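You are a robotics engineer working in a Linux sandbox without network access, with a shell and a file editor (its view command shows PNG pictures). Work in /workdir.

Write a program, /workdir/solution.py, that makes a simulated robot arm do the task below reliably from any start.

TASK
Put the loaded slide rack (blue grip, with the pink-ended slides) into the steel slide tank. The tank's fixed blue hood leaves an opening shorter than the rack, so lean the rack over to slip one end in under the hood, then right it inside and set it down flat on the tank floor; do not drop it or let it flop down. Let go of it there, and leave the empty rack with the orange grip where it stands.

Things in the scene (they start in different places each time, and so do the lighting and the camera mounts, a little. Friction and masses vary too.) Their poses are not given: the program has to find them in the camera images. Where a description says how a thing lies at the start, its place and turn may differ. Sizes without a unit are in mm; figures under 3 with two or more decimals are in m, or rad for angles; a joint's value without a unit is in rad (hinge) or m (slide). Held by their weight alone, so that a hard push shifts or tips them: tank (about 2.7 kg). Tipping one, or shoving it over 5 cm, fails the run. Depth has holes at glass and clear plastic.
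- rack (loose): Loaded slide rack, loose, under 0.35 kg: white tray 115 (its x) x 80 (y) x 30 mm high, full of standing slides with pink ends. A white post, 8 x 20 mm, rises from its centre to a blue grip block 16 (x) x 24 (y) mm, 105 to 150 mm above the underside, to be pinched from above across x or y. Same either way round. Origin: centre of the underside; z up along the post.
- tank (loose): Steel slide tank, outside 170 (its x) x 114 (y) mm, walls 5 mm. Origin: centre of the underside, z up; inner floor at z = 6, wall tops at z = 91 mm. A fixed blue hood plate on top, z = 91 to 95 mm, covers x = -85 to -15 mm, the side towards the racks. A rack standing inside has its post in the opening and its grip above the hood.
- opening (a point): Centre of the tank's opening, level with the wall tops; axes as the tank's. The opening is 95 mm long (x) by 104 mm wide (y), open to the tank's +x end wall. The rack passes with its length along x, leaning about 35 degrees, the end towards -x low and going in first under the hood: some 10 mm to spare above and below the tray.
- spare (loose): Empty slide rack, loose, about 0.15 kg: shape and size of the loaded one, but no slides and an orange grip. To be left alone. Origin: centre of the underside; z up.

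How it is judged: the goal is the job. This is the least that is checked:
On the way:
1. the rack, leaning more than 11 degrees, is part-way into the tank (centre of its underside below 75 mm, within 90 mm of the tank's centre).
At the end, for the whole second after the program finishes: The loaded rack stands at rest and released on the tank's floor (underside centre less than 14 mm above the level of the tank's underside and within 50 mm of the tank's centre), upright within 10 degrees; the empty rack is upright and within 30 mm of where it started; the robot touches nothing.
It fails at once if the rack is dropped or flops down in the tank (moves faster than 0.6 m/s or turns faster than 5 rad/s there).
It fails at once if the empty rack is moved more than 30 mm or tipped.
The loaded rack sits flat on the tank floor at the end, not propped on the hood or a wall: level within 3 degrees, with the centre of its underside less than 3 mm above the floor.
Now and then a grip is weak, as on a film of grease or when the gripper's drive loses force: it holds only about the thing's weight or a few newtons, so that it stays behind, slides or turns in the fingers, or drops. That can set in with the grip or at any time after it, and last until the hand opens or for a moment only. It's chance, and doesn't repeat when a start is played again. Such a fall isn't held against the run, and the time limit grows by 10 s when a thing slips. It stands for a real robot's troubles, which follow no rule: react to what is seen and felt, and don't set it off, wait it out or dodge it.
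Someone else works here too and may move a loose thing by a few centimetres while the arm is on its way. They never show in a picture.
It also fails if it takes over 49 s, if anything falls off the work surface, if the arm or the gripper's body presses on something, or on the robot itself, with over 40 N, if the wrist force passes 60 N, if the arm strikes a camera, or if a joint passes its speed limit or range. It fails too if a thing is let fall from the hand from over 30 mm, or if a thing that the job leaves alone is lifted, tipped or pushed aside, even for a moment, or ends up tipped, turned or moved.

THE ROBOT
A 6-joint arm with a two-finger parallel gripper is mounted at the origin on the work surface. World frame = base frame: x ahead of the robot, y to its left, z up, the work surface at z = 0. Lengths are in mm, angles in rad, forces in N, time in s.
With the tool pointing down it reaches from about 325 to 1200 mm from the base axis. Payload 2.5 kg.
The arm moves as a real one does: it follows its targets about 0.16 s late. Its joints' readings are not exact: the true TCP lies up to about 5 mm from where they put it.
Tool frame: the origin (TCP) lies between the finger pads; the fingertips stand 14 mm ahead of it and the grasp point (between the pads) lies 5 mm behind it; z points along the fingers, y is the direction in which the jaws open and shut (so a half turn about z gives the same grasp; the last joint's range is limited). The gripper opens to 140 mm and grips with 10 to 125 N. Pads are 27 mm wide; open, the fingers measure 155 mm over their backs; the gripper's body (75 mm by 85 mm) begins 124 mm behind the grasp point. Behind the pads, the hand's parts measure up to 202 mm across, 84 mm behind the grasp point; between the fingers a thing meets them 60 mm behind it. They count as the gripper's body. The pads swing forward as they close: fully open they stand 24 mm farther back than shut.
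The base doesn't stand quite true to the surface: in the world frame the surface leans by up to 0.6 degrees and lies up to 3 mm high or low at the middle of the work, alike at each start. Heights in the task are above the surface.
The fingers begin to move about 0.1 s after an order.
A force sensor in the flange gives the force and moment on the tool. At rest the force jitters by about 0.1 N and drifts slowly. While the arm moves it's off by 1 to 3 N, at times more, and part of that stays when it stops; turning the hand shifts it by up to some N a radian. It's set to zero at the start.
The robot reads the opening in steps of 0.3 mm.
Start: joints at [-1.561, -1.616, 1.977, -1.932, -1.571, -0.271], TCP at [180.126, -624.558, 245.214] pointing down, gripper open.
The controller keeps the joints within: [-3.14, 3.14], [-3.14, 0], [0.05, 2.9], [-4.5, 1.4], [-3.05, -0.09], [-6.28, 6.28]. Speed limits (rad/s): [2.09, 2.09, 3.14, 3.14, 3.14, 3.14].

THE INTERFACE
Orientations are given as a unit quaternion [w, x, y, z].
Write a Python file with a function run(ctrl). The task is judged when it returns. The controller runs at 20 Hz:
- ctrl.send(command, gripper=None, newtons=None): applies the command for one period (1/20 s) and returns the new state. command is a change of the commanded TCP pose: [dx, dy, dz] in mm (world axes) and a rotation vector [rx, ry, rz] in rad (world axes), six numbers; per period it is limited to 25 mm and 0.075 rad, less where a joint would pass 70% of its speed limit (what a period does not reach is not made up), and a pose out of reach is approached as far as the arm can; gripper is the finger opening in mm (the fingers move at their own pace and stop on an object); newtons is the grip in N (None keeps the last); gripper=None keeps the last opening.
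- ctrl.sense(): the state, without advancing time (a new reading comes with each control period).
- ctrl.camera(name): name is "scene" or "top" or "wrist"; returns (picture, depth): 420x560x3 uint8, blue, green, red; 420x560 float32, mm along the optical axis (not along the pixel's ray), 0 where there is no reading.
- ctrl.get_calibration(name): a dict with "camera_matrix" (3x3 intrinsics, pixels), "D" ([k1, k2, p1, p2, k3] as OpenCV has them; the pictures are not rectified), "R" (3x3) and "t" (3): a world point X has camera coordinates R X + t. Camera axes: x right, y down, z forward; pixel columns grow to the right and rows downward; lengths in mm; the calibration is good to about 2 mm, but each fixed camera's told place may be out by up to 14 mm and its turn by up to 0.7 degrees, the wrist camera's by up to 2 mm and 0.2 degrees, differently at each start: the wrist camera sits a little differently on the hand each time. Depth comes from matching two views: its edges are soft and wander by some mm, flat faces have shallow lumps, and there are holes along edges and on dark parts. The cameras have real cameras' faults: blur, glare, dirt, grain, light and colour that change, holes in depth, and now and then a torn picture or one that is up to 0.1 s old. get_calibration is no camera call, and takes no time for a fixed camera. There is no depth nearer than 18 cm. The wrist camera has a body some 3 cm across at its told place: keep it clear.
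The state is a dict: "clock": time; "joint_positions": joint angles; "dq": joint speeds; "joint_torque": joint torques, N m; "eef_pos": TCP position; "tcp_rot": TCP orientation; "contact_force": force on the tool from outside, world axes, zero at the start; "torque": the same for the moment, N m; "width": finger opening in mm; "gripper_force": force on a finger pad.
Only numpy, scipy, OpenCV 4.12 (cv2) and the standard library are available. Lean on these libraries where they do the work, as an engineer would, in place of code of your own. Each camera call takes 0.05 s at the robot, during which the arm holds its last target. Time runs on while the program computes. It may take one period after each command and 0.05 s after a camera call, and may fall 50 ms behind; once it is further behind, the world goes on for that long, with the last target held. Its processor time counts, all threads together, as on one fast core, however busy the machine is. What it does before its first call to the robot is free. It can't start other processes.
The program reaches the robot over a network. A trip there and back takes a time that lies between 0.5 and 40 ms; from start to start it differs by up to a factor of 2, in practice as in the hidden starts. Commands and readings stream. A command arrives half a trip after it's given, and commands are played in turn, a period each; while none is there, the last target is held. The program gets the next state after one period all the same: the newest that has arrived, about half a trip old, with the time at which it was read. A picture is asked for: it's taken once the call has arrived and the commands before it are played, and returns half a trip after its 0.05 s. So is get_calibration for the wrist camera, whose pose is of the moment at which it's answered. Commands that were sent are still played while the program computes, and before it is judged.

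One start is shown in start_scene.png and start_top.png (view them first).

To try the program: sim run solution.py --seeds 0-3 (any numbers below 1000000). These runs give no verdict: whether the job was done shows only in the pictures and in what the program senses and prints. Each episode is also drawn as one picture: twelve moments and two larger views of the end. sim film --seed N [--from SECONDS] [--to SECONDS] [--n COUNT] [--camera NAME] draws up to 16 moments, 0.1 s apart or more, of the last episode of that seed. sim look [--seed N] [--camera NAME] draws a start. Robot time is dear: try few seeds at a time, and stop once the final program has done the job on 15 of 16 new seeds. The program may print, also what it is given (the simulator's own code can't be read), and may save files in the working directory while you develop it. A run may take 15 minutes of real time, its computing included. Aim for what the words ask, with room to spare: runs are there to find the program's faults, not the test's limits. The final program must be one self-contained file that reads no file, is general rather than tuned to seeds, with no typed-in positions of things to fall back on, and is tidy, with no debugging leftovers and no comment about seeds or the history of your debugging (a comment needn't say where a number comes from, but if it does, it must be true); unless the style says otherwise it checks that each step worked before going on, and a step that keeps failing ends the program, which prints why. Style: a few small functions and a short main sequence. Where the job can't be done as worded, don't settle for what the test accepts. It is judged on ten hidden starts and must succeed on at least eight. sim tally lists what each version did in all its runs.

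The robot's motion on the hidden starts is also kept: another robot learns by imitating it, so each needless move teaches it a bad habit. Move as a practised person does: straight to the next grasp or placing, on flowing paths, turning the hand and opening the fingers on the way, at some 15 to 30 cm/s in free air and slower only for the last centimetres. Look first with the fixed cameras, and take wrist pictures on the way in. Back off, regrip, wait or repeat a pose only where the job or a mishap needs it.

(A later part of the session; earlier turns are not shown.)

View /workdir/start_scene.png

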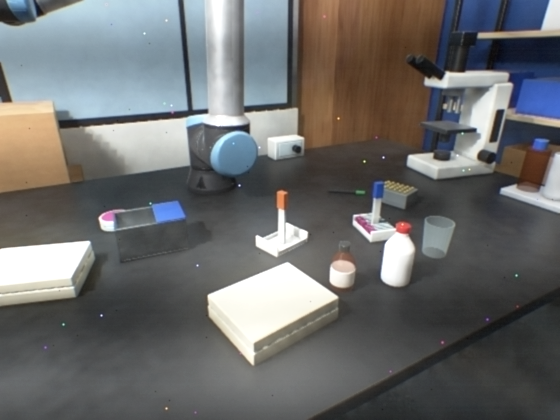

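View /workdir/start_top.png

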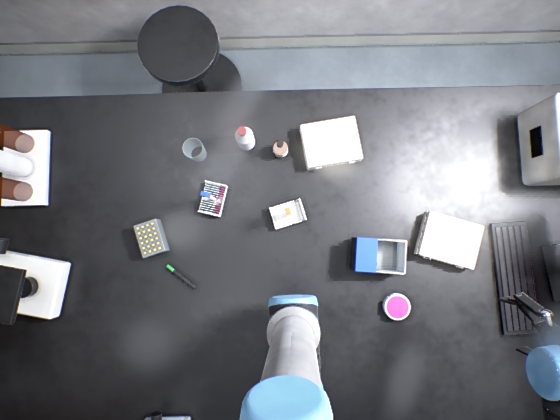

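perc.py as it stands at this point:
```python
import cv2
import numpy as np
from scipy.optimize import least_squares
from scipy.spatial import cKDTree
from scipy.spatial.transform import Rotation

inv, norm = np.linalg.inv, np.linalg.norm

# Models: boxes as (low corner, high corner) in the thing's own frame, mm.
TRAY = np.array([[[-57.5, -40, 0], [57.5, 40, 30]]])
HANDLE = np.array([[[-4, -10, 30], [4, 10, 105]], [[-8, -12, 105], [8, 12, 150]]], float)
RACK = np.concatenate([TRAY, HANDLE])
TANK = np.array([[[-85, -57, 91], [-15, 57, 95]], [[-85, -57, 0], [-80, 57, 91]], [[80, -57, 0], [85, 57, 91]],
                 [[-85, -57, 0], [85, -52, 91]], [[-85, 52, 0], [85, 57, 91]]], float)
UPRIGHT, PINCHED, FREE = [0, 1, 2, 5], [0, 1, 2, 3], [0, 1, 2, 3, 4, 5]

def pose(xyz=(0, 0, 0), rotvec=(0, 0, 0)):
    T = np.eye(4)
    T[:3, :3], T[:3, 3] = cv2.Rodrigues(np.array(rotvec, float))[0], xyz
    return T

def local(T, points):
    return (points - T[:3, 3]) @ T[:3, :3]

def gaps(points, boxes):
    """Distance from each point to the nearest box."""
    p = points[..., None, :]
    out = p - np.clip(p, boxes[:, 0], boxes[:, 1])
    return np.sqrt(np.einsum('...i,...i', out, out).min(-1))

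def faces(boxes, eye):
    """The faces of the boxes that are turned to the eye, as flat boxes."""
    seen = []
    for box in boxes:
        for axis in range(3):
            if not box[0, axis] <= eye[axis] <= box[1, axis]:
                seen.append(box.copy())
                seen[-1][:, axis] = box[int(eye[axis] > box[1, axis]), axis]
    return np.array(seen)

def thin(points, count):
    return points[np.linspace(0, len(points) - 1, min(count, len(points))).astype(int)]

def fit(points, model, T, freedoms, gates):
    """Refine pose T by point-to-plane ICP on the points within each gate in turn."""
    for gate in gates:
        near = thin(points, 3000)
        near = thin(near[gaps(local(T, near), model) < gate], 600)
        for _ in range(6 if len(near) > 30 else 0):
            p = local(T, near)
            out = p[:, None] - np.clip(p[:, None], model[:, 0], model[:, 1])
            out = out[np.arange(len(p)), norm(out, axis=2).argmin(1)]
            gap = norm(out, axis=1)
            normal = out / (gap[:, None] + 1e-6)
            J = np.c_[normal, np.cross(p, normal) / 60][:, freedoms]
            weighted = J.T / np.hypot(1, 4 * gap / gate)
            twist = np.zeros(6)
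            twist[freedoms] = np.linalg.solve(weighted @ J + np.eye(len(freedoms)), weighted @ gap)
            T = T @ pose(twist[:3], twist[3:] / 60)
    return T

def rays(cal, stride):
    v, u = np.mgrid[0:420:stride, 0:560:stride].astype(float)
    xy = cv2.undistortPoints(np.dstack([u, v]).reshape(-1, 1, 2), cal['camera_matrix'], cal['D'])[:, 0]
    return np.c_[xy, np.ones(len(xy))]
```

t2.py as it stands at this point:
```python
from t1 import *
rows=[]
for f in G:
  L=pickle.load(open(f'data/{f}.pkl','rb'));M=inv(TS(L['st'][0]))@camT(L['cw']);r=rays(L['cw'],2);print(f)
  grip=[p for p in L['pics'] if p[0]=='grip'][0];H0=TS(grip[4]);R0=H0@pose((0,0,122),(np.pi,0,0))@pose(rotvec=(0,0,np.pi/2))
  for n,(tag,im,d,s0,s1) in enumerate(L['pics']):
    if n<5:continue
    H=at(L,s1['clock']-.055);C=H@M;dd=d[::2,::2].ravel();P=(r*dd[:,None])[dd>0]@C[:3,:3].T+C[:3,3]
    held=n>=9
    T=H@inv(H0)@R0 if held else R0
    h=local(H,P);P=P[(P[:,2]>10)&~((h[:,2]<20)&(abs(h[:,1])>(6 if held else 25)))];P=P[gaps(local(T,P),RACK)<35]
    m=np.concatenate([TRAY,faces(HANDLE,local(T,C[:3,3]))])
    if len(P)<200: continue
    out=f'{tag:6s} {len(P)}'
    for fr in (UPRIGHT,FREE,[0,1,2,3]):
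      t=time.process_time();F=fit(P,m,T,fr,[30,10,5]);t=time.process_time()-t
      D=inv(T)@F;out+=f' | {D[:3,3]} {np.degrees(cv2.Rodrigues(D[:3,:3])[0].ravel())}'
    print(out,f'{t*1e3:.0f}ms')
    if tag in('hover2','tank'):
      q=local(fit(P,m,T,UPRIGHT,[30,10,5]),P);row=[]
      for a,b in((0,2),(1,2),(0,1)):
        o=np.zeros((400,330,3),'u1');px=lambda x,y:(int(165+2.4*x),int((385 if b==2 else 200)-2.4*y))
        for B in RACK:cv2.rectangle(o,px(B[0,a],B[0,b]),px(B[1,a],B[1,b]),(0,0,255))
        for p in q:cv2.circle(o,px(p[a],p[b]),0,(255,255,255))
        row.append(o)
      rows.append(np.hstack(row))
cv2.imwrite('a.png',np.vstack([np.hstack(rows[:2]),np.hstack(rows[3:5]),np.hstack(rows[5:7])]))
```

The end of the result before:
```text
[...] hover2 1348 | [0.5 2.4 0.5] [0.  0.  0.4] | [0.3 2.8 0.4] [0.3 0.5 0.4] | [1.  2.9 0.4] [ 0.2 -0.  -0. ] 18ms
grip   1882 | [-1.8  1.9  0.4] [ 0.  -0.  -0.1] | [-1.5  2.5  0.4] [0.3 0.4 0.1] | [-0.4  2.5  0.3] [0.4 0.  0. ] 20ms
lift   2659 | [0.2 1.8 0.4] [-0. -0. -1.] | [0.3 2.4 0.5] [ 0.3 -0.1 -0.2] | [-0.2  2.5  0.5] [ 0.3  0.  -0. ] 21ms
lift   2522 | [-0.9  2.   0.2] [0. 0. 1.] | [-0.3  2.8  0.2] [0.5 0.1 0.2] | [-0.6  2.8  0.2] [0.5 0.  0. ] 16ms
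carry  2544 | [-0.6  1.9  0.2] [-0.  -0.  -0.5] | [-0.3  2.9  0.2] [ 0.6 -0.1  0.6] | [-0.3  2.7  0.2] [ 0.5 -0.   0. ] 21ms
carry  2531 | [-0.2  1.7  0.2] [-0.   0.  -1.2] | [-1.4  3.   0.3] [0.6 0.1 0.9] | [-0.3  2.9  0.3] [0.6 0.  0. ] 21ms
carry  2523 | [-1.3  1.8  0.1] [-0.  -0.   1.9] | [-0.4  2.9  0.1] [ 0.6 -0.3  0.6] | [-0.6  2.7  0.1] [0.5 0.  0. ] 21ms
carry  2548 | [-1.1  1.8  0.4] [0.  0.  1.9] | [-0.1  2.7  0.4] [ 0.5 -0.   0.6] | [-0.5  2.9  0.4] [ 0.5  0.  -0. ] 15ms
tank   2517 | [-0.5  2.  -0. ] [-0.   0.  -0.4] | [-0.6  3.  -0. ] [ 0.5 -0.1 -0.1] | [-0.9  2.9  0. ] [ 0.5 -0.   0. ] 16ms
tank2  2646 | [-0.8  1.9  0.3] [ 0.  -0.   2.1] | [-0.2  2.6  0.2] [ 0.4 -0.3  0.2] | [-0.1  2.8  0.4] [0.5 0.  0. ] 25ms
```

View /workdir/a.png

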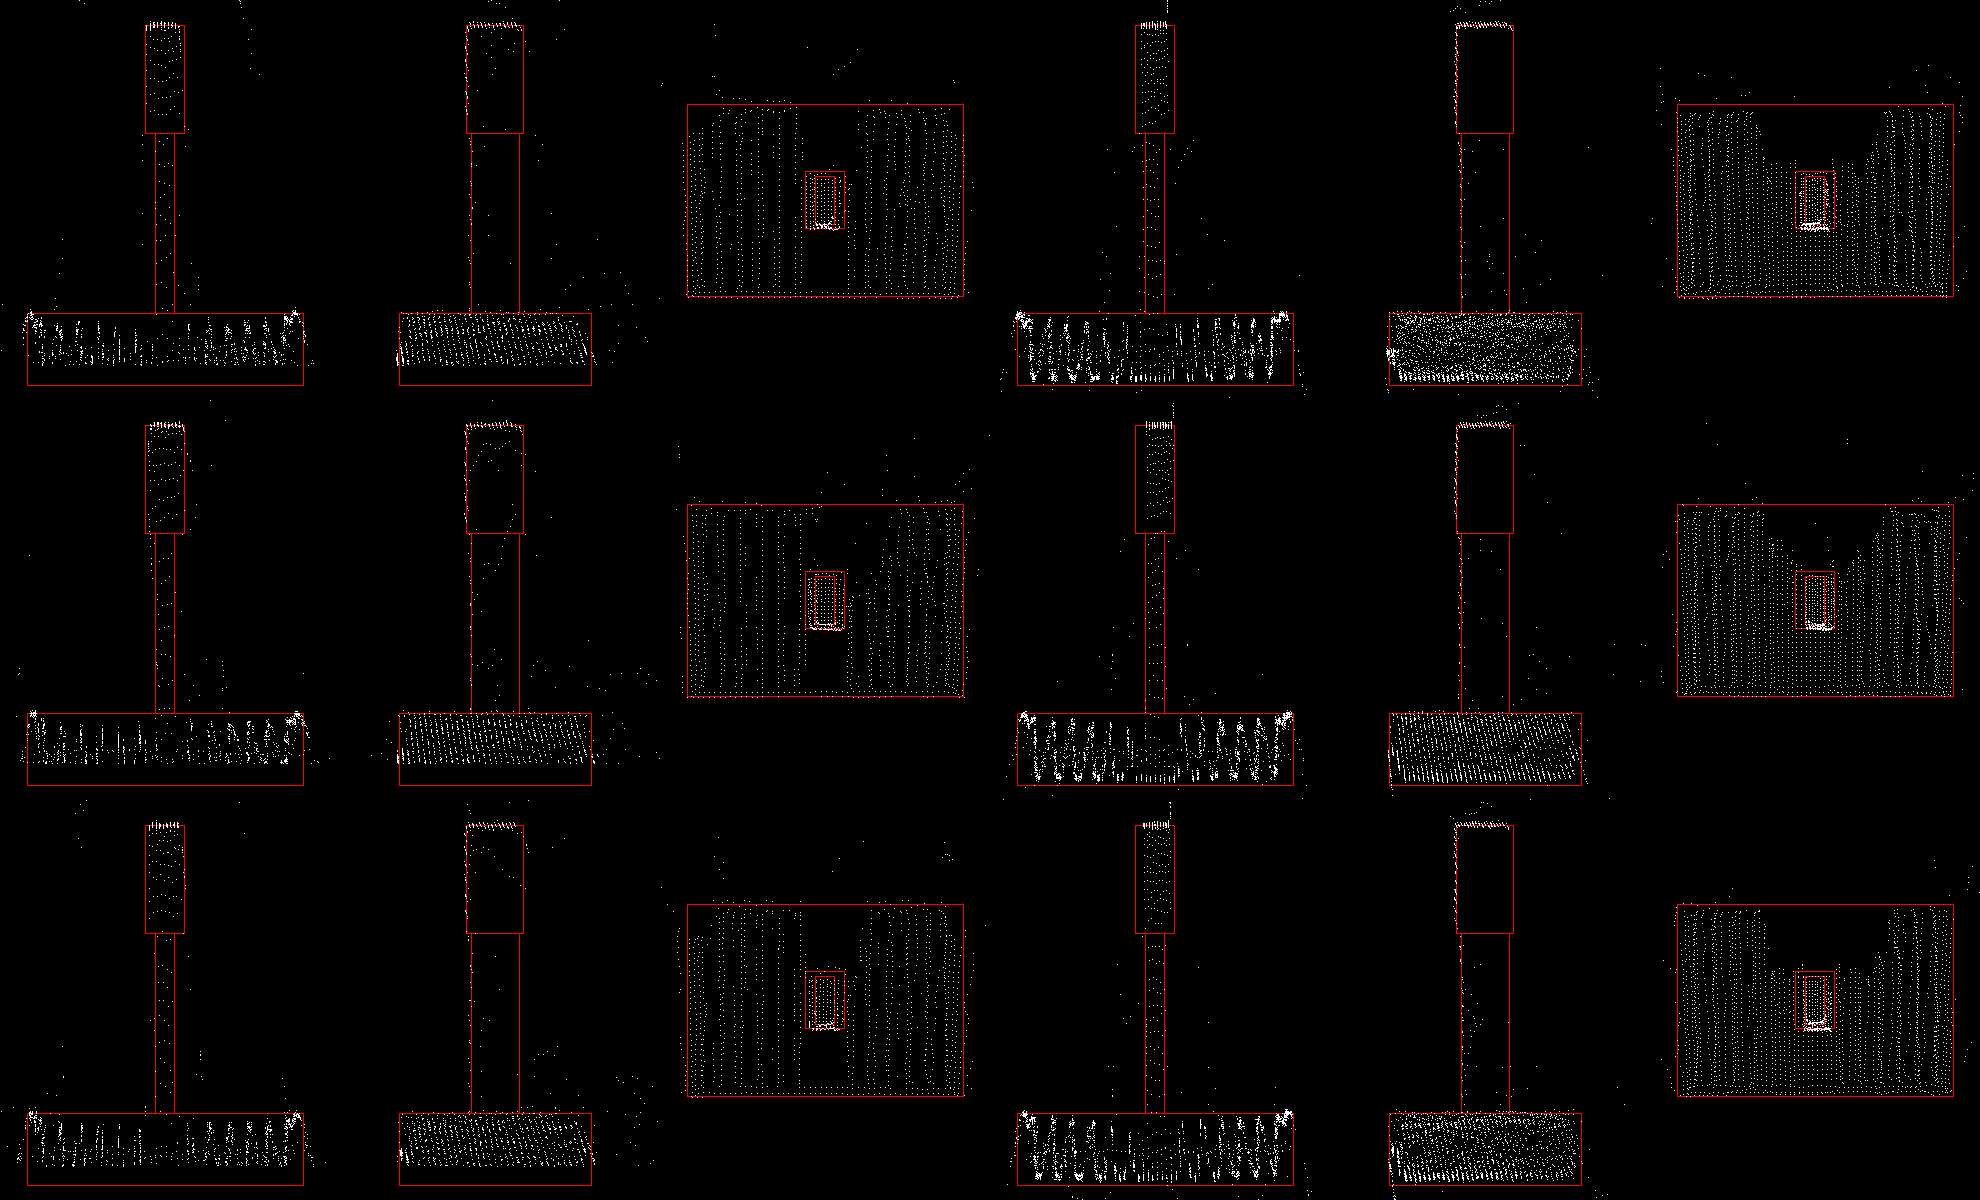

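```bash
cd /workdir; cat > solution.py <<'E'
"""Lean the loaded slide rack in under the tank's hood and stand it on the tank's floor.

Poses are 4x4 matrices in mm. Things are found by fitting box models to depth pictures. The
grip block is pinched across the rack's length, so that the pads, not friction, carry the lean.
"""
from types import SimpleNamespace

import cv2
import numpy as np
from numpy.linalg import inv, norm
from scipy.interpolate import PchipInterpolator
from scipy.spatial.distance import cdist
from scipy.spatial.transform import Rotation

# Boxes (low corner, high corner) in each thing's own frame.
TRAY = np.float32([[[-57.5, -40, 0], [57.5, 40, 30]]])
HANDLE = np.float32([[[-4, -10, 30], [4, 10, 105]], [[-8, -12, 105], [8, 12, 150]]])
RACK = np.concatenate([TRAY, HANDLE])
TANK = np.float32([[[-85, -57, 91], [-15, 57, 95]], [[-85, -57, 0], [-80, 57, 91]], [[80, -57, 0], [85, 57, 91]],
                   [[-85, -57, 0], [85, -52, 91]], [[-85, 52, 0], [85, 57, 91]]])
# The rack's way in, as (x, z, lean in degrees) in the tank's frame: about 10 mm clear of hood and walls.
WAY_IN = [(60, 130, 35), (59, 105, 35), (54, 90, 35), (42, 80, 35), (30, 71, 35), (22, 65, 31),
          (16, 60, 23), (12.5, 55, 15), (9, 49, 7), (6, 40, 0)]
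SEAT = (6, 6, 0)
UPRIGHT, FREE = [0, 1, 2, 5], [0, 1, 2, 3, 4, 5]  # which of x, y, z, roll, pitch, yaw a fit may change

PERIOD = 0.05
FAST, SLOW, CREEP = 260, 70, 10  # mm/s
ACCELERATION = 600  # mm/s^2
RADIUS = 200  # mm of travel that a radian of turn counts for
PICTURE_AGE = 0.055  # s by which a picture is older than the state that follows it
PINCH_HEIGHT = 122  # of the TCP above the rack's underside
GRIP, BUMP, TOUCH = 40, 15, 4  # N


class Mishap(Exception):
    """A step did not work."""


class Bump(Mishap):
    """The hand or its load pressed on something."""


# ---------------------------------------------------------------- geometry

def pose(xyz=(0, 0, 0), rotvec=(0, 0, 0)):
    T = np.eye(4)
    T[:3, :3], T[:3, 3] = cv2.Rodrigues(np.array(rotvec, float))[0], xyz
    return T


def twist(A, B):
    """The move from pose A to pose B in world axes, with the turn counted in mm."""
    return np.r_[B[:3, 3] - A[:3, 3], RADIUS * Rotation.from_matrix(B[:3, :3] @ A[:3, :3].T).as_rotvec()]


def moved(T, step):
    result = pose(rotvec=step[3:] / RADIUS) @ T
    result[:3, 3] = T[:3, 3] + step[:3]
    return result


def raised(T, height):
    return pose((0, 0, height)) @ T


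def local(T, points):
    return (points - np.float32(T[:3, 3])) @ np.float32(T[:3, :3])


def tilt(T):
    return np.degrees(np.arccos(min(T[2, 2], 1)))


def nearest_way_round(T, reference):
    """Pose T or its half turn about z, whichever is turned less from the reference."""
    return min(T, T @ pose(rotvec=(0, 0, np.pi)), key=lambda option: norm(twist(reference, option)[3:]))


def in_tank(tank, x, z, lean):
    return tank @ pose((x, 0, z), (0, -np.radians(lean), 0))


def way_in(tank):
    curve = PchipInterpolator(np.linspace(0, 1, len(WAY_IN)), WAY_IN)
    return [in_tank(tank, *point) for point in curve(np.linspace(0, 1, 150))]


# ---------------------------------------------------------------- seeing

def pixel_rays(calibration, stride):
    v, u = np.mgrid[0:420:stride, 0:560:stride].astype(np.float32)
    xy = cv2.undistortPoints(np.dstack([u, v]).reshape(-1, 1, 2), calibration['camera_matrix'], calibration['D'])
    return np.insert(xy[:, 0], 2, 1, axis=1)


def camera_pose(calibration):
    return inv(np.block([[calibration['R'], calibration['t'][:, None]], [0, 0, 0, 1]]))


def thin(rows, count):
    return rows[np.linspace(0, len(rows) - 1, min(count, len(rows))).astype(int)]


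def make_view(picture, depth, rays, stride, camera, level=False):
    """What stands on the bench: points, with their height, blueness and the area each one covers."""
    on_edge = cv2.morphologyEx(depth, cv2.MORPH_GRADIENT, np.ones((3, 3))) > 0.1 * depth
    z = np.where(on_edge, 0, depth)[::stride, ::stride].ravel()
    points = local(inv(camera), rays * z[:, None])
    on_bench = (z > 0) & (points[:, 0] > 300) & (points[:, 0] < 900) & (abs(points[:, 1]) < 600)
    sample, plane = thin(np.compress(on_bench, points, axis=0), 1500), np.zeros(3)
    for band in (25, 10, 5):
        flat = sample[abs(sample[:, 2] - sample[:, :2] @ plane[:2] - plane[2]) < band]
        plane = np.linalg.lstsq(np.c_[flat[:, :2], np.ones(len(flat))], flat[:, 2], rcond=None)[0]
    height = points[:, 2] - points[:, :2] @ plane[:2] - plane[2]
    if level:
        points[:, 2] = height
    keep = np.flatnonzero(on_bench & (height > 9) & (height < 330))
    blue, _, red = picture[::stride, ::stride].reshape(-1, 3)[keep].T.astype(float)
    return dict(points=points[keep], height=height[keep], blueness=(blue - red) / (blue + red + 40),
                area=(z[keep] * (rays[1, 0] - rays[0, 0])) ** 2), camera[:3, 3]


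def part(cloud, mask):
    return {name: values[mask] for name, values in cloud.items()}


def offsets(points, boxes):
    """The vector to each point from each box: axis x box x point."""
    p = np.ascontiguousarray(points.T)[:, None]
    return p - np.minimum(np.maximum(p, boxes[:, 0].T[..., None]), boxes[:, 1].T[..., None])


def gaps(points, boxes):
    return np.sqrt((offsets(points, boxes) ** 2).sum(0).min(0))


def faces(boxes, eye):
    """The faces of the boxes that are turned to the eye, as flat boxes."""
    seen = []
    for box in boxes:
        for axis in np.flatnonzero((eye < box[0]) | (eye > box[1])):
            seen.append(box.copy())
            seen[-1][:, axis] = box[int(eye[axis] > box[1, axis]), axis]
    return np.array(seen)


def fit(points, model, T, freedoms, gates):
    """Refine pose T by robust point-to-plane ICP on the points within each gate in turn."""
    points = thin(points, 2500)
    for gate in gates:
        near = thin(points[gaps(local(T, points), model) < gate], 700)
        for _ in range(6):
            p = local(T, near)
            out = offsets(p, model)
            out = out[:, (out ** 2).sum(0).argmin(0), np.arange(len(p))].T
            gap = norm(out, axis=1)
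            normal = out / (gap[:, None] + 1e-6)
            jacobian = np.c_[normal, np.cross(p, normal) / 60][:, freedoms]
            weighted = jacobian.T / np.hypot(1, 4 * gap / gate)
            step = np.zeros(6)
            step[freedoms] = np.linalg.solve(weighted @ jacobian + np.eye(len(freedoms)), weighted @ gap)
            T = T @ pose(step[:3], step[3:] / 60)
    return T


def covered(cloud, model, T):
    """The area in mm^2 that is seen on the model, less what is seen just beside it."""
    gap = gaps(local(T, cloud['points']), model)
    return cloud['area'][gap < 5].sum() - cloud['area'][(gap > 5) & (gap < 12)].sum()


def blue_spot(cloud, radius):
    """The centre of the bluest patch of this radius."""
    bluest = thin(np.flatnonzero(cloud['blueness'] > max(0.04, cloud['blueness'].max(initial=0) / 3)), 300)
    if len(bluest) < 4:
        return None
    points = cloud['points'][bluest]
    neighbours = cdist(points, points) < radius
    return points[neighbours[(neighbours @ cloud['blueness'][bluest]).argmax()]].mean(0)


def search(points, boxes, spot, spot_on_model, turns):
    """Of the poses that put the model's blue part on the spot, the one that meets most points."""
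    points = np.float32(thin(points[norm(points - spot, axis=1) < 165], 200) - spot)
    tried = points @ turns + np.float32(spot_on_model)
    gap = gaps(tried.reshape(-1, 3), boxes).reshape(len(turns), -1)
    T = pose()
    T[:3, :3] = turns[np.exp(-gap / 6).sum(1).argmax()]
    T[:3, 3] = spot - T[:3, :3] @ spot_on_model
    return T


def turns(tilts):
    """Orientations at every heading, with each of these tilts in degrees about the thing's y and x."""
    grid = np.meshgrid(np.arange(0, 360 if len(tilts) == 1 else 180, 12), tilts, tilts)
    return np.float32(Rotation.from_euler('ZYX', np.stack(grid, -1).reshape(-1, 3), degrees=True).as_matrix())


LEVEL_TURNS, TILTED_TURNS = turns([0]), turns(np.arange(-60, 61, 15))


def find_tank(cloud, eye, guess=None):
    """The tank's pose, or None."""
    if guess is None:
        spot = blue_spot(part(cloud, abs(cloud['height'] - 95) < 8), 67)
        if spot is None:
            return None
        guess = search(cloud['points'][cloud['height'] > 62], TANK, spot, (-50, 0, 95), LEVEL_TURNS)
    cloud = part(cloud, (norm(cloud['points'][:, :2] - guess[:2, 3], axis=1) < 160) & (cloud['height'] < 110))
    model = faces(TANK, local(guess, eye))
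    tank = fit(cloud['points'][cloud['height'] > 62], model, guess, UPRIGHT, (60, 20))
    tank = fit(cloud['points'], faces(TANK, local(tank, eye)), tank, UPRIGHT, (6,))
    return tank if covered(cloud, TANK, tank) > 4000 else None


def fit_rack(cloud, eye, guess, freedoms):
    """The rack's pose near the guess, or None."""
    cloud = part(cloud, gaps(local(guess, cloud['points']), RACK) < 40)
    model = np.concatenate([TRAY, faces(HANDLE, local(guess, eye))])
    rack = fit(cloud['points'], model, guess, freedoms, (30, 10, 5))
    return rack if covered(cloud, TRAY, rack) > 1800 and covered(cloud, HANDLE[1:], rack) > 80 else None


def find_rack(cloud, eye, upright):
    """The loaded rack's pose, found by its blue grip, or None."""
    spot = blue_spot(part(cloud, abs(cloud['height'] - 138) < 24) if upright else cloud, 28)
    if spot is None:
        return None
    guess = search(cloud['points'], RACK, spot, (0, 0, 140), LEVEL_TURNS if upright else TILTED_TURNS)
    return fit_rack(cloud, eye, guess, UPRIGHT if upright else FREE)


def without(cloud, boxes, T, margin):
    return part(cloud, gaps(local(T, cloud['points']), boxes) > margin)


# ---------------------------------------------------------------- the arm

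class Arm:
    """Smooth moves that watch the wrist force and the grip, and wrist pictures on the move."""

    def __init__(self, ctrl):
        self.ctrl, self.history = ctrl, []
        self.note(ctrl.sense())
        self.target, self.velocity = self.tcp, np.zeros(6)
        self.opening = self.state['width']
        self.held = None  # the rack's pose in the tool frame while it is in the hand
        self.usual_force = self.state['contact_force']
        calibration = ctrl.get_calibration('wrist')
        self.mount, self.rays = inv(self.tcp) @ camera_pose(calibration), pixel_rays(calibration, 2)

    def note(self, state):
        self.state = state
        self.tcp = pose(state['eef_pos'], Rotation.from_quat(np.roll(state['tcp_rot'], -1)).as_rotvec())
        self.history = self.history[-5:] + [(state['clock'], self.tcp)]

    def send(self, step=np.zeros(6)):
        self.target = moved(self.target, step)
        self.note(self.ctrl.send(np.r_[step[:3], step[3:] / RADIUS], self.opening, GRIP))

    def halt(self):
        """Stop where the arm is, rather than where its target has got to."""
        back = twist(self.target, self.tcp)
        self.velocity = np.zeros(6)
        self.send(back * min(1, 14 / max(norm(back), 1e-6)))

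    def pressing(self):
        return self.state['contact_force'] - self.usual_force

    def weak(self):
        return self.state['gripper_force'] < GRIP / 2

    def empty(self):
        return self.state['width'] < 8

    def move(self, goal, speed, blend=0.05, until=lambda: False):
        """Head for the goal; go on without stopping once within blend of it."""
        while norm(error := twist(self.target, goal)) > blend and not until():
            pace = min(speed, np.sqrt(1.3 * ACCELERATION * norm(error)), norm(error) / PERIOD)
            change = error / norm(error) * pace - self.velocity
            self.velocity += change * min(1, ACCELERATION * PERIOD / max(norm(change), 1e-6))
            self.send(self.velocity * PERIOD)
            if norm(self.pressing()) > BUMP:
                self.usual_force = self.state['contact_force'] if speed == CREEP else self.usual_force
                self.halt()
                raise Bump('pressed on something')
            self.usual_force = self.usual_force + 0.05 * self.pressing()
            if self.held is not None and self.empty():
                raise Mishap('the rack slipped out of the hand')

    def carry(self, rack, *args, **options):
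        """Move so that the held rack comes to this pose."""
        self.move(nearest_way_round(rack, self.target @ self.held) @ inv(self.held), *args, **options)

    def jaws(self, opening):
        """Stand still until the fingers have reached this opening or rest on something."""
        self.opening, self.velocity, widths = opening, np.zeros(6), []
        while len(widths) < 40 and abs(self.state['width'] - opening) > 8:
            self.send()
            widths.append(self.state['width'])
            if len(widths) > 5 and np.ptp(widths[-3:]) < 0.5:
                break
        self.usual_force = self.state['contact_force']

    def look(self):
        """The wrist camera's cloud without the fingers, its place, and the TCP's pose at that moment."""
        picture, depth = self.ctrl.camera('wrist')
        self.note(self.ctrl.sense())
        moment = self.state['clock'] - PICTURE_AGE
        steps = np.array([twist(self.tcp, T) for _, T in self.history])
        tcp = moved(self.tcp, np.array([np.interp(moment, [t for t, _ in self.history], s) for s in steps.T]))
        cloud, eye = make_view(picture, depth, self.rays, 2, tcp @ self.mount)
        x, y, z = local(tcp, cloud['points']).T
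        finger = (abs(x) < 25) & (z < 20) & (abs(y) > max(self.state['width'] / 2 - 2, 0))
        return part(cloud, ~finger), eye, tcp


# ---------------------------------------------------------------- the steps

def survey(ctrl):
    """Find the tank, the rack and what else stands about with the fixed cameras."""
    for name in ('top', 'scene', 'top', 'scene'):
        calibration = ctrl.get_calibration(name)
        cloud, eye = make_view(*ctrl.camera(name), pixel_rays(calibration, 1), 1, camera_pose(calibration), True)
        tank, rack = find_tank(cloud, eye), find_rack(cloud, eye, upright=True)
        if tank is not None and rack is not None:
            return SimpleNamespace(tank=tank, rack=rack, upright=True, route=[],
                                   obstacles=without(cloud, RACK, rack, 25)['points'])
    raise Mishap('the fixed cameras do not show the tank and the loaded rack')


def pinch_pose(arm, rack, back=0):
    jaws_along_x = pose(rotvec=np.array([1, 1, 0]) * np.pi / np.sqrt(2))
    return nearest_way_round(rack @ pose((0, 0, PINCH_HEIGHT + back)) @ jaws_along_x, arm.target)


def spot_rack(arm, scene):
    """Update the standing rack's pose from a wrist picture; return by how much it changed."""
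    cloud, eye, _ = arm.look()
    cloud = part(cloud, norm(cloud['points'][:, :2] - scene.rack[:2, 3], axis=1) < 170)
    if scene.upright:
        rack = find_rack(cloud, eye, upright=True)
    else:
        rack = fit_rack(without(cloud, TANK, scene.tank, 5), eye, scene.rack, FREE)
    if rack is None:
        return np.inf
    before, scene.rack = scene.rack, nearest_way_round(rack, scene.rack)
    return norm(twist(before, scene.rack) * [1, 1, 1, 0.4, 0.4, 0.4])


def spot_load_and_tank(arm, scene, tank_too=True):
    """Check the hold and update the tank's pose from a wrist picture; return by how much that changed."""
    cloud, eye, tcp = arm.look()
    rack = fit_rack(without(cloud, TANK, scene.tank, 5), eye, tcp @ arm.held, FREE)
    if rack is not None:
        arm.held = inv(tcp) @ rack
    if not tank_too:
        return 0
    tank = find_tank(without(cloud, RACK, tcp @ arm.held, 8), eye, scene.tank)
    if tank is None or rack is None:
        return np.inf
    before, scene.tank = scene.tank, tank
    return norm(twist(before, tank) * [1, 1, 1, 0.4, 0.4, 0.4])


def home_in(go, spot, blend, tolerance, name):
    """Pass a waypoint and look; stop there and look again while the pictures disagree."""
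    for _ in range(5):
        go(blend)
        if spot() <= tolerance:
            return
        blend = min(blend, 1)
    raise Mishap(f'no steady view of the {name}')


def pick(arm, scene, opening):
    """Come down on the grip block, following it in the wrist camera, and pinch it."""
    arm.opening = opening
    halfway = moved(arm.target, twist(arm.target, pinch_pose(arm, scene.rack, 100)) / 2)
    if norm(twist(arm.target, halfway)[:3]) > 300:
        halfway[:2, 3] *= max(1, 410 / norm(halfway[:2, 3]))  # keep well out from the base
        arm.move(halfway, FAST, 200)
    for back, speed, blend, tolerance in ((100, FAST, 170, np.inf), (95, FAST, 45, np.inf), (50, 130, 15, 12),
                                          (25, 90, 10, 10), (0, SLOW, 1, 7)):
        if back == 0 or norm(twist(arm.target, pinch_pose(arm, scene.rack))) > back + 10:
            home_in(lambda b: arm.move(pinch_pose(arm, scene.rack, back), speed, b),
                    lambda: spot_rack(arm, scene), blend, tolerance, 'rack')
    arm.jaws(0)
    if arm.empty() or arm.state['width'] > 20 or arm.weak():
        raise Mishap('no firm pinch on the grip block')
    arm.held = inv(arm.tcp) @ scene.rack
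    scene.route = [scene.rack]


def check_hold(arm, allowed_slip):
    grip = arm.held @ [0, 0, PINCH_HEIGHT, 1]
    if arm.weak() or grip[2] > allowed_slip or abs(arm.held[2, 1]) > np.radians(allowed_slip):
        raise Mishap('the rack is slipping in the fingers')


def bring_to_tank(arm, scene):
    """Lift the rack over what is in its way and lean it above the opening."""
    start = scene.rack[:2, 3]
    line = in_tank(scene.tank, *WAY_IN[0])[:2, 3] - start
    ahead = line / norm(line)
    along, aside = ((scene.obstacles[:, :2] - start) @ np.c_[ahead, [-ahead[1], ahead[0]]]).T
    in_way = (abs(aside) < 115) & (along > -40) & (along < norm(line) + 80)
    height = max(scene.obstacles[in_way, 2].max(initial=95), scene.rack[2, 3]) + 55
    run_up = np.clip(along[in_way].min(initial=norm(line)) - 110, 0, 100)
    top = pose(np.r_[ahead * run_up, height - scene.rack[2, 3]]) @ scene.rack
    scene.route.append(raised(scene.rack, 50))
    arm.carry(scene.route[-1], 150, 22, until=arm.weak)
    spot_load_and_tank(arm, scene, tank_too=False)
    check_hold(arm, 9)
    arm.carry(top, FAST, 45, until=arm.weak)
    scene.route.append(top)
    x, _, lean = WAY_IN[0]
    for blend in (170, 55):
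        arm.carry(in_tank(scene.tank, x, height, lean), FAST, blend, until=arm.weak)
        spot_load_and_tank(arm, scene)
        check_hold(arm, 16)
    scene.route.append(in_tank(scene.tank, x, height, lean))


def line_up(arm, scene):
    """Come down to the opening, until two pictures agree on where the tank is."""
    for above, speed, blend, tolerance in ((15, 160, 18, 25), (0, 90, 8, 3.5)):
        home_in(lambda b: arm.carry(raised(in_tank(scene.tank, *WAY_IN[0]), above), speed, b, until=arm.weak),
                lambda: spot_load_and_tank(arm, scene), blend, tolerance, 'tank')
        check_hold(arm, 16)


def nearest_on(path, rack):
    """The index of the path's pose nearest to the rack, and the distance."""
    distances = [norm(twist(T, nearest_way_round(rack, T)) * [1, 1, 1, 0.4, 0.4, 0.4]) for T in path[::5]]
    return 5 * np.argmin(distances), min(distances)


def slip_in(arm, scene):
    """Pass under the hood and right the rack; after a bump, back out and line up again."""
    for _ in range(3):
        path = way_in(scene.tank)
        try:
            for rack in path[nearest_on(path, arm.target @ arm.held)[0]:]:
                arm.carry(rack, SLOW, 6)
            return
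        except Bump:
            print('touched the tank: backing out')
            for rack in path[nearest_on(path, arm.target @ arm.held)[0]::-1]:
                arm.carry(rack, SLOW, 6)
            line_up(arm, scene)
    raise Mishap('the rack does not pass the opening')


def set_down(arm, rack):
    """Lower the rack to this pose until the wrist feels it stand."""
    def touching():
        return arm.pressing()[2] > TOUCH

    arm.carry(raised(rack, 4), SLOW, 1, until=touching)
    arm.carry(raised(rack, -6), CREEP, until=touching)
    arm.halt()


def put_back(arm, scene):
    """Take a badly held rack back along its route to where it stood."""
    try:
        for rack in scene.route[:1:-1]:
            arm.carry(rack, FAST, 35)
        if len(scene.route) > 2:
            arm.carry(scene.route[1], FAST, 15)
        set_down(arm, scene.route[0])
    except Mishap as mishap:
        print(f'while putting the rack back: {mishap}')


def let_go(arm):
    arm.held = None
    arm.halt()
    arm.jaws(45)


def back_off(arm, distance):
    arm.move(arm.target @ pose((0, 0, -distance)), 160)


def take_stock(arm, scene):
    """Find the tank and the released rack again, from farther off if need be."""
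    for _ in range(4):
        cloud, eye, _ = arm.look()
        tank = find_tank(cloud, eye, scene.tank)
        scene.tank = scene.tank if tank is None else tank
        rack = find_rack(without(cloud, TANK, scene.tank, 6), eye, upright=False)
        if rack is not None:
            scene.rack, scene.upright = rack, tilt(rack) < 5 and rack[2, 3] < 15 and not inside(scene.tank, rack)
            return
        back_off(arm, 50)
    raise Mishap('the rack is not to be seen')


def inside(tank, rack):
    x, y, z = local(tank, rack[:3, 3])
    return abs(x) < 80 and abs(y) < 45 and z < 88


def seated(scene):
    return inside(scene.tank, scene.rack) and local(scene.tank, scene.rack[:3, 3])[2] < 9 and tilt(scene.rack) < 3


def attempt(arm, scene, opening):
    pick(arm, scene, opening)
    if not inside(scene.tank, scene.rack):
        bring_to_tank(arm, scene)
        line_up(arm, scene)
    scene.route = []
    slip_in(arm, scene)
    spot_load_and_tank(arm, scene, tank_too=False)
    set_down(arm, in_tank(scene.tank, *SEAT))
    let_go(arm)
    back_off(arm, 70)


def run(ctrl):
    arm = Arm(ctrl)
    try:
        scene = survey(ctrl)
        for opening in (70, 45, 45, 45):
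            try:
                attempt(arm, scene, opening)
            except Mishap as mishap:
                print(f'{arm.state["clock"]:.1f} s: {mishap}')
                if arm.held is not None and scene.route and not arm.empty():
                    put_back(arm, scene)
                let_go(arm)
            take_stock(arm, scene)
            if seated(scene):
                print('done: the rack stands on the floor of the tank')
                return
        print('stopped: the rack is not in place after four attempts')
    except Mishap as mishap:
        print(f'stopped: {mishap}')
E
cat > t3.py <<'E'
from solution import *
import pickle,time,sys,glob
np.set_printoptions(precision=1,suppress=True,linewidth=200)
def f(T): return 'None' if T is None else f'{T[:3,3]} {np.degrees(np.arctan2(T[1,0],T[0,0])):.0f} t{tilt(T):.0f}'
for fn in sorted(glob.glob('data/p*.pkl')):
  D=pickle.load(open(fn,'rb'))
  for n in ('top','scene'):
   for im,d in D[n]:
    t=time.process_time();c=D[n+'_cal'];cl,eye=make_view(im,d,pixel_rays(c,1),1,camera_pose(c),True)
    T,R=find_tank(cl,eye),find_rack(cl,eye,True);t=time.process_time()-t
    print(fn,n,f(T),'|',f(R),f'{t*1e3:.0f}ms', T is not None and round(covered(cl,TANK,T)),R is not None and (round(covered(cl,TRAY,R)),round(covered(cl,HANDLE[1:],R))))
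E
OMP_NUM_THREADS=1 python3 t3.py
```

```text
data/p0.pkl top [ 474.6 -153.4    0.1] -68 t0 | None 111ms 10077 False
data/p0.pkl top [ 475.4 -152.3   -0.1] -68 t0 | [437.3 211.   -0.6] 172 t0 91ms 10455 (4715, 119)
data/p0.pkl scene [ 490.  -171.4    0.8] -70 t0 | [450.8 191.5   9.7] -8 t0 78ms 17086 (3982, 466)
data/p0.pkl scene [ 490.5 -171.3    0.1] -69 t0 | [451.4 191.5   9.9] -8 t0 68ms 17147 (3998, 377)
data/p1.pkl top [ 525.5 -114.2   -0.1] -113 t0 | [503.8 185.7  -0.9] 142 t0 72ms 10453 (5899, 115)
data/p1.pkl top [ 525.3 -114.2   -0.5] -113 t0 | [502.5 185.3  -1.2] 142 t0 67ms 10233 (5836, 82)
data/p1.pkl scene [ 521.1 -116.     0.3] -112 t0 | [497.  179.9   6.8] 141 t0 71ms 15578 (2549, 355)
data/p1.pkl scene [ 521.1 -116.1    0. ] -112 t0 | [496.2 178.8   2.3] 139 t0 72ms 16152 (2544, 250)
data/p2.pkl top [ 520.1 -134.6   -0. ] -110 t0 | [460. 210.  -2.] -3 t0 80ms 10617 (4476, 161)
data/p2.pkl top [ 519.9 -134.    -0.4] -110 t0 | [461.1 210.4   7.6] -2 t0 78ms 10127 (4961, 109)
data/p2.pkl scene [ 507.  -129.6   -0.5] -109 t0 | [448.8 214.3   9.5] -2 t0 83ms 14463 (3155, 323)
data/p2.pkl scene [ 506.2 -130.9   -0.3] -108 t0 | [448.7 214.8   9.4] -2 t0 84ms 15160 (3114, 387)
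data/p3.pkl top [ 605.3 -296.3    0.2] -86 t0 | [591.2 198.6  -0.8] 62 t0 65ms 12713 (6690, 240)
data/p3.pkl top [ 605.6 -296.2    0.4] -86 t0 | [591.2 199.2   9.6] 63 t0 63ms 13093 (7280, 291)
data/p3.pkl scene [ 601.8 -283.6   -0.4] -86 t0 | [587.4 207.9   3. ] 62 t0 69ms 17968 (4108, 277)
data/p3.pkl scene [ 602.1 -283.6   -0.4] -86 t0 | [586.9 207.3   3.8] 61 t0 67ms 17575 (4455, 277)
data/p4.pkl top [ 574.9 -206.    -0.6] -110 t0 | [479.5 311.2  -0.5] 147 t0 67ms 11873 (6990, 190)
data/p4.pkl top [ 574.  -206.4   -0.7] -109 t0 | [480.5 311.7  -0.3] 146 t0 71ms 11856 (7236, 253)
data/p4.pkl scene [ 577.3 -209.8   -0. ] -109 t0 | [478.2 304.6  10.6] 147 t0 70ms 15586 (3782, 269)
data/p4.pkl scene [ 577.4 -209.2   -0. ] -109 t0 | [478.6 304.6  10.6] 149 t0 69ms 15823 (3782, 229)
data/p5.pkl top [ 551.9 -250.2   -0.6] -101 t0 | [489.5 -52.8   0.9] 65 t0 57ms 12973 (4959, 118)
data/p5.pkl top [ 551.5 -250.8    0.2] -100 t0 | None 60ms 12616 False
data/p5.pkl scene [ 556.4 -255.6   -0.1] -99 t0 | [492.6 -57.4  -2. ] 67 t0 69ms 14005 (2705, 152)
data/p5.pkl scene [ 556.4 -255.7   -0.4] -99 t0 | [492.1 -56.1   7. ] 66 t0 72ms 14548 (2044, 136)
data/p6.pkl top [ 448.9 -305.9    0. ] -96 t0 | None 69ms 12464 False
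data/p6.pkl top [ 449.2 -304.9    1. ] -96 t0 | [662.7  49.    0.7] 122 t0 74ms 13170 (6290, 176)
data/p6.pkl scene [ 450.6 -306.6   -0.7] -96 t0 | [659.5  47.4   5.8] 124 t0 80ms 16544 (4186, 470)
data/p6.pkl scene [ 450.3 -306.    -0.5] -96 t0 | [659.   47.1   0. ] 123 t0 65ms 16176 (4190, 596)
data/p7.pkl top [ 441.8 -286.1   -0.4] -102 t0 | [483.3 189.5  -0.8] 147 t0 70ms 11948 (5413, 197)
data/p7.pkl top [ 442.3 -286.3   -0.5] -102 t0 | [483.4 190.2  -0.2] 145 t0 68ms 12027 (5337, 133)
data/p7.pkl scene [ 435.8 -274.3   -0.5] -103 t0 | [484.7 200.3   6.7] 147 t0 70ms 15899 (2649, 545)
data/p7.pkl scene [ 435.9 -274.5   -1.3] -103 t0 | [483.6 197.7   8.1] 147 t0 66ms 16040 (2593, 414)
```

```bash
cd /workdir; python3 - <<'E'
s=open('solution.py').read()
def rep(a,b):
    global s
    assert s.count(a)==1,a
    s=s.replace(a,b)
rep('''    on_edge = cv2.morphologyEx(depth, cv2.MORPH_GRADIENT, np.ones((3, 3))) > 0.1 * depth
    z = np.where(on_edge, 0, depth)[::stride, ::stride].ravel()
''','''    z = depth[::stride, ::stride].ravel()
''')
rep('''        cloud, eye = make_view(picture, depth, self.rays''','''        on_edge = cv2.morphologyEx(depth, cv2.MORPH_GRADIENT, np.ones((3, 3))) > 0.1 * depth
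        cloud, eye = make_view(picture, np.where(on_edge, 0, depth), self.rays''')
rep('''UPRIGHT, FREE = [0, 1, 2, 5], [0, 1, 2, 3, 4, 5]  # which of x, y, z, roll, pitch, yaw a fit may change''',
'''# Which of x, y, z, roll, pitch and yaw a fit may change.
ON_BENCH, UPRIGHT, FREE = [0, 1, 5], [0, 1, 2, 5], [0, 1, 2, 3, 4, 5]''')
rep('''    return fit_rack(cloud, eye, guess, UPRIGHT if upright else FREE)''','''    if upright:
        guess[2, 3] = np.median(cloud['points'][:, 2] - cloud['height'])
    return fit_rack(cloud, eye, guess, ON_BENCH if upright else FREE)''')
rep('''                self.usual_force = self.state['contact_force'] if speed == CREEP else self.usual_force
''','')
rep("covered(cloud, HANDLE[1:], rack) > 80","covered(cloud, HANDLE, rack) > 80")
open('solution.py','w').write(s)
E
sed -i 's/HANDLE\[1:\]/HANDLE/' t3.py; OMP_NUM_THREADS=1 python3 t3.py | grep top
cat > harness.py <<'E'
import pickle, numpy as np, os
G={'__name__':'sol'}
exec(compile(open('/workdir/solution.py').read(),'solution.py','exec'),G)
FAULT=open('/workdir/fault.txt').read().strip() if os.path.exists('/workdir/fault.txt') else ''
class W:
    def __init__(s,c): s.c=c;s.L={'st':[],'pics':[],'ev':[],'cal':{}};s.scene=None;s.arm=None;s.fault=None
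    def sense(s): return s.c.sense()
    def get_calibration(s,n): s.L['cal'][n]=s.c.get_calibration(n);return s.L['cal'][n]
    def send(s,cmd,g=None,n=None):
        if FAULT and s.arm.held is not None and s.fault is None:
            r=np.linalg.inv(s.scene.tank)@s.arm.tcp@s.arm.held
            if eval(FAULT,{'x':r[0,3],'z':r[2,3],'tilt':G['tilt'](r)}): s.fault=0;print('INJECT',s.c.sense()['clock'],r[:3,3].round())
        if s.fault is not None:
            s.fault+=1
            if s.fault<6: g=24
        st=s.c.send(cmd,g,n);s.L['st'].append((st,np.array(cmd),s.arm.held,s.scene and s.scene.tank));return st
    def camera(s,n):
        r=s.c.camera(n);s.L['pics'].append((n,s.c.sense(),r));return r
def run(ctrl):
    w=W(ctrl);A=G['Arm']
    def mk(c): w.arm=A(c);return w.arm
    G['Arm']=mk;sv=G['survey']
    def survey(c): w.scene=sv(c);return w.scene
    G['survey']=survey
    def wrap(n):
        f=G[n]
        def g(*a,**k):
            t=ctrl.sense()['clock'];r=None
            try: r=f(*a,**k);return r
            finally: w.L['ev'].append((n,t,ctrl.sense()['clock'],r,w.scene.rack,w.scene.tank,w.arm.held,w.arm.tcp))
        G[n]=g
    for n in ('spot_rack','spot_load_and_tank','pick','bring_to_tank','line_up','slip_in','set_down','let_go','take_stock','put_back'): wrap(n)
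    try: G['run'](w)
    finally:
        p=w.L['pics'][0][2][1];k=int(p.sum())%100000
        pickle.dump(w.L,open(f'/workdir/data/r{k}.pkl','wb'));print('log',k)
E
cat > an.py <<'E'
from solution import *
import pickle,sys,cs
np.set_printoptions(precision=1,suppress=True,linewidth=200)
def f(T): return 'None' if T is None else f'{T[:3,3]} {np.degrees(np.arctan2(T[1,0],T[0,0])):.1f} t{tilt(T):.1f}'
def TS(s): return pose(s['eef_pos'],Rotation.from_quat(np.roll(s['tcp_rot'],-1)).as_rotvec())
if __name__=='__main__':
 ims=[]
 for k in sys.argv[1:]:
  L=pickle.load(open(f'data/r{k}.pkl','rb'));print('==',k)
  for n,t0,t1,r,rack,tank,held,tcp in L['ev']:
    print(f'{n[:13]:13s} {t0:5.2f}-{t1:5.2f} {r if r is None else round(r,1)} tcpz {tcp[2,3]:.0f}','| rack',f(rack) if held is None else f'held {held[:3,3]} {np.degrees(held[2,:2])}','| tank',f(tank))
  S=L['st'];tank=S[-1][3];c=[]
  for st,cmd,held,_ in S:
    if held is None: continue
    r=inv(tank)@TS(st)@held
    if r[2,3]<125 and r[2,3]>30 and abs(r[0,3])<80 and abs(r[1,3])<30: c.append((cs.clr(r[0,3],r[2,3],np.arcsin(-r[0,2])),r[0,3],r[1,3],r[2,3],tilt(r)))
  if c: print('min clearance',np.array(min(c)),'max |y|',np.abs(np.array(c)[:,2]).max().round(1))
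  o=np.full((300,1600,3),255,'u1');t=np.array([s[0]['clock'] for s in S]);p=np.array([s[0]['eef_pos'] for s in S]);sx=1600/max(20,t[-1])
  for y,col in ((np.r_[0,norm(np.diff(p,axis=0),axis=1)/np.maximum(np.diff(t),1e-3)]*.9,(0,0,0)),(np.array([s[0]['contact_force'][2] for s in S])*5+150,(0,0,255)),(np.array([s[0]['contact_force'][0] for s in S])*5+150,(0,160,255)),(np.array([s[0]['contact_force'][1] for s in S])*5+150,(255,0,255)),(np.array([s[0]['width'] for s in S])*2,(255,0,0)),(np.array([s[0]['gripper_force'] for s in S])*2,(0,160,0))):
    cv2.polylines(o,[np.c_[t*sx,295-y].astype('i4')],False,col)
  for i in range(int(t[-1])+1): cv2.putText(o,str(i),(int(i*sx),12),0,.4,(0,0,0))
  ims.append(o)
 cv2.imwrite('a.png',np.vstack(ims))
E
sim run harness.py --seeds 0-3
```

```text
data/p0.pkl top [ 474.8 -153.6    0.3] -67 t0 | [437.3 212.3   0. ] 173 t0 105ms 11738 (5000, 211)
data/p0.pkl top [ 474.9 -152.8   -0.5] -69 t0 | [437.3 211.3   0. ] 172 t0 99ms 11778 (4871, 208)
data/p1.pkl top [ 525.8 -114.5   -0.5] -113 t0 | [504.1 186.1   0. ] 141 t0 105ms 11857 (6256, 329)
data/p1.pkl top [ 525.8 -115.    -0.3] -114 t0 | [502.9 186.8  -0. ] 142 t0 108ms 11594 (6482, 323)
data/p2.pkl top [ 520.5 -134.9   -0.1] -109 t0 | [461.5 210.5   0. ] -2 t0 97ms 12131 (5086, 383)
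data/p2.pkl top [ 520.5 -134.6   -0.3] -110 t0 | [462.  210.1   0. ] -2 t0 89ms 12100 (5211, 305)
data/p3.pkl top [ 605.4 -296.4    0.1] -86 t0 | [591.9 198.1  -0. ] 61 t0 92ms 14067 (7206, 579)
data/p3.pkl top [ 605.6 -296.4    0.3] -86 t0 | [591.4 198.9   0. ] 63 t0 89ms 14431 (7298, 630)
data/p4.pkl top [ 575.2 -206.1   -0.7] -110 t0 | [480.3 311.8   0. ] 146 t0 83ms 13714 (7301, 463)
data/p4.pkl top [ 574.3 -206.9   -0.7] -109 t0 | [480.8 311.9  -0. ] 146 t0 84ms 13767 (7327, 606)
data/p5.pkl top [ 552.2 -250.3   -0.7] -101 t0 | [489.5 -53.    0. ] 65 t0 85ms 14487 (5650, 336)
data/p5.pkl top [ 552.2 -251.1   -0.4] -100 t0 | [490.9 -53.4   0. ] 64 t0 82ms 14119 (4995, 177)
data/p6.pkl top [ 449.5 -306.     0.2] -96 t0 | [662.3  50.2   0. ] 123 t0 85ms 13735 (7141, 492)
data/p6.pkl top [ 449.5 -305.1    0.6] -96 t0 | [662.9  49.6  -0. ] 122 t0 91ms 14287 (6896, 503)
data/p7.pkl top [ 442.5 -286.3   -0.2] -102 t0 | [483.7 190.1   0. ] 147 t0 88ms 13385 (5874, 447)
data/p7.pkl top [ 442.6 -286.6   -0.4] -103 t0 | [483.6 190.5   0. ] 146 t0 90ms 13804 (5952, 388)
seed 0: ran (23.25 s, 0.05 s of it while the program computed)
  peaks (forces smoothed over 0.04 s; joint_speed as a share of its limit): {'wrist_N': 40.61, 'joint_speed': 0.32}
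  printed:
    7.3 s: the rack is slipping in the fingers
    while putting the rack back: pressed on something
    10.7 s: the rack is slipping in the fingers
    done: the rack stands on the floor of the tank
    log 40928
seed 1: ran (16.14 s)
  peaks (forces smoothed over 0.04 s; joint_speed as a share of its limit): {'wrist_N': 8.33, 'joint_speed': 0.36}
  printed:
    done: the rack stands on the floor of the tank
    log 35904
seed 2: ran (18.73 s)
  peaks (forces smoothed over 0.04 s; joint_speed as a share of its limit): {'wrist_N': 8.65, 'joint_speed': 0.34}; upsets: ['rack was moved 19 mm at 5.1 s']
  printed:
    done: the rack stands on the floor of the tank
    log 55680
seed 3: ran (16.12 s)
  peaks (forces smoothed over 0.04 s; joint_speed as a share of its limit): {'wrist_N': 9.79, 'joint_speed': 0.29}; upsets: ['rack was moved 25 mm at 3.2 s']
  printed:
    done: the rack stands on the floor of the tank
    log 27456
seed 0 drawn, picture: /workdir/pics/film_16_0.png
seed 1 drawn, picture: /workdir/pics/film_16_1.png
seed 2 drawn, picture: /workdir/pics/film_16_2.png
seed 3 drawn, picture: /workdir/pics/film_16_3.png
4 run
```

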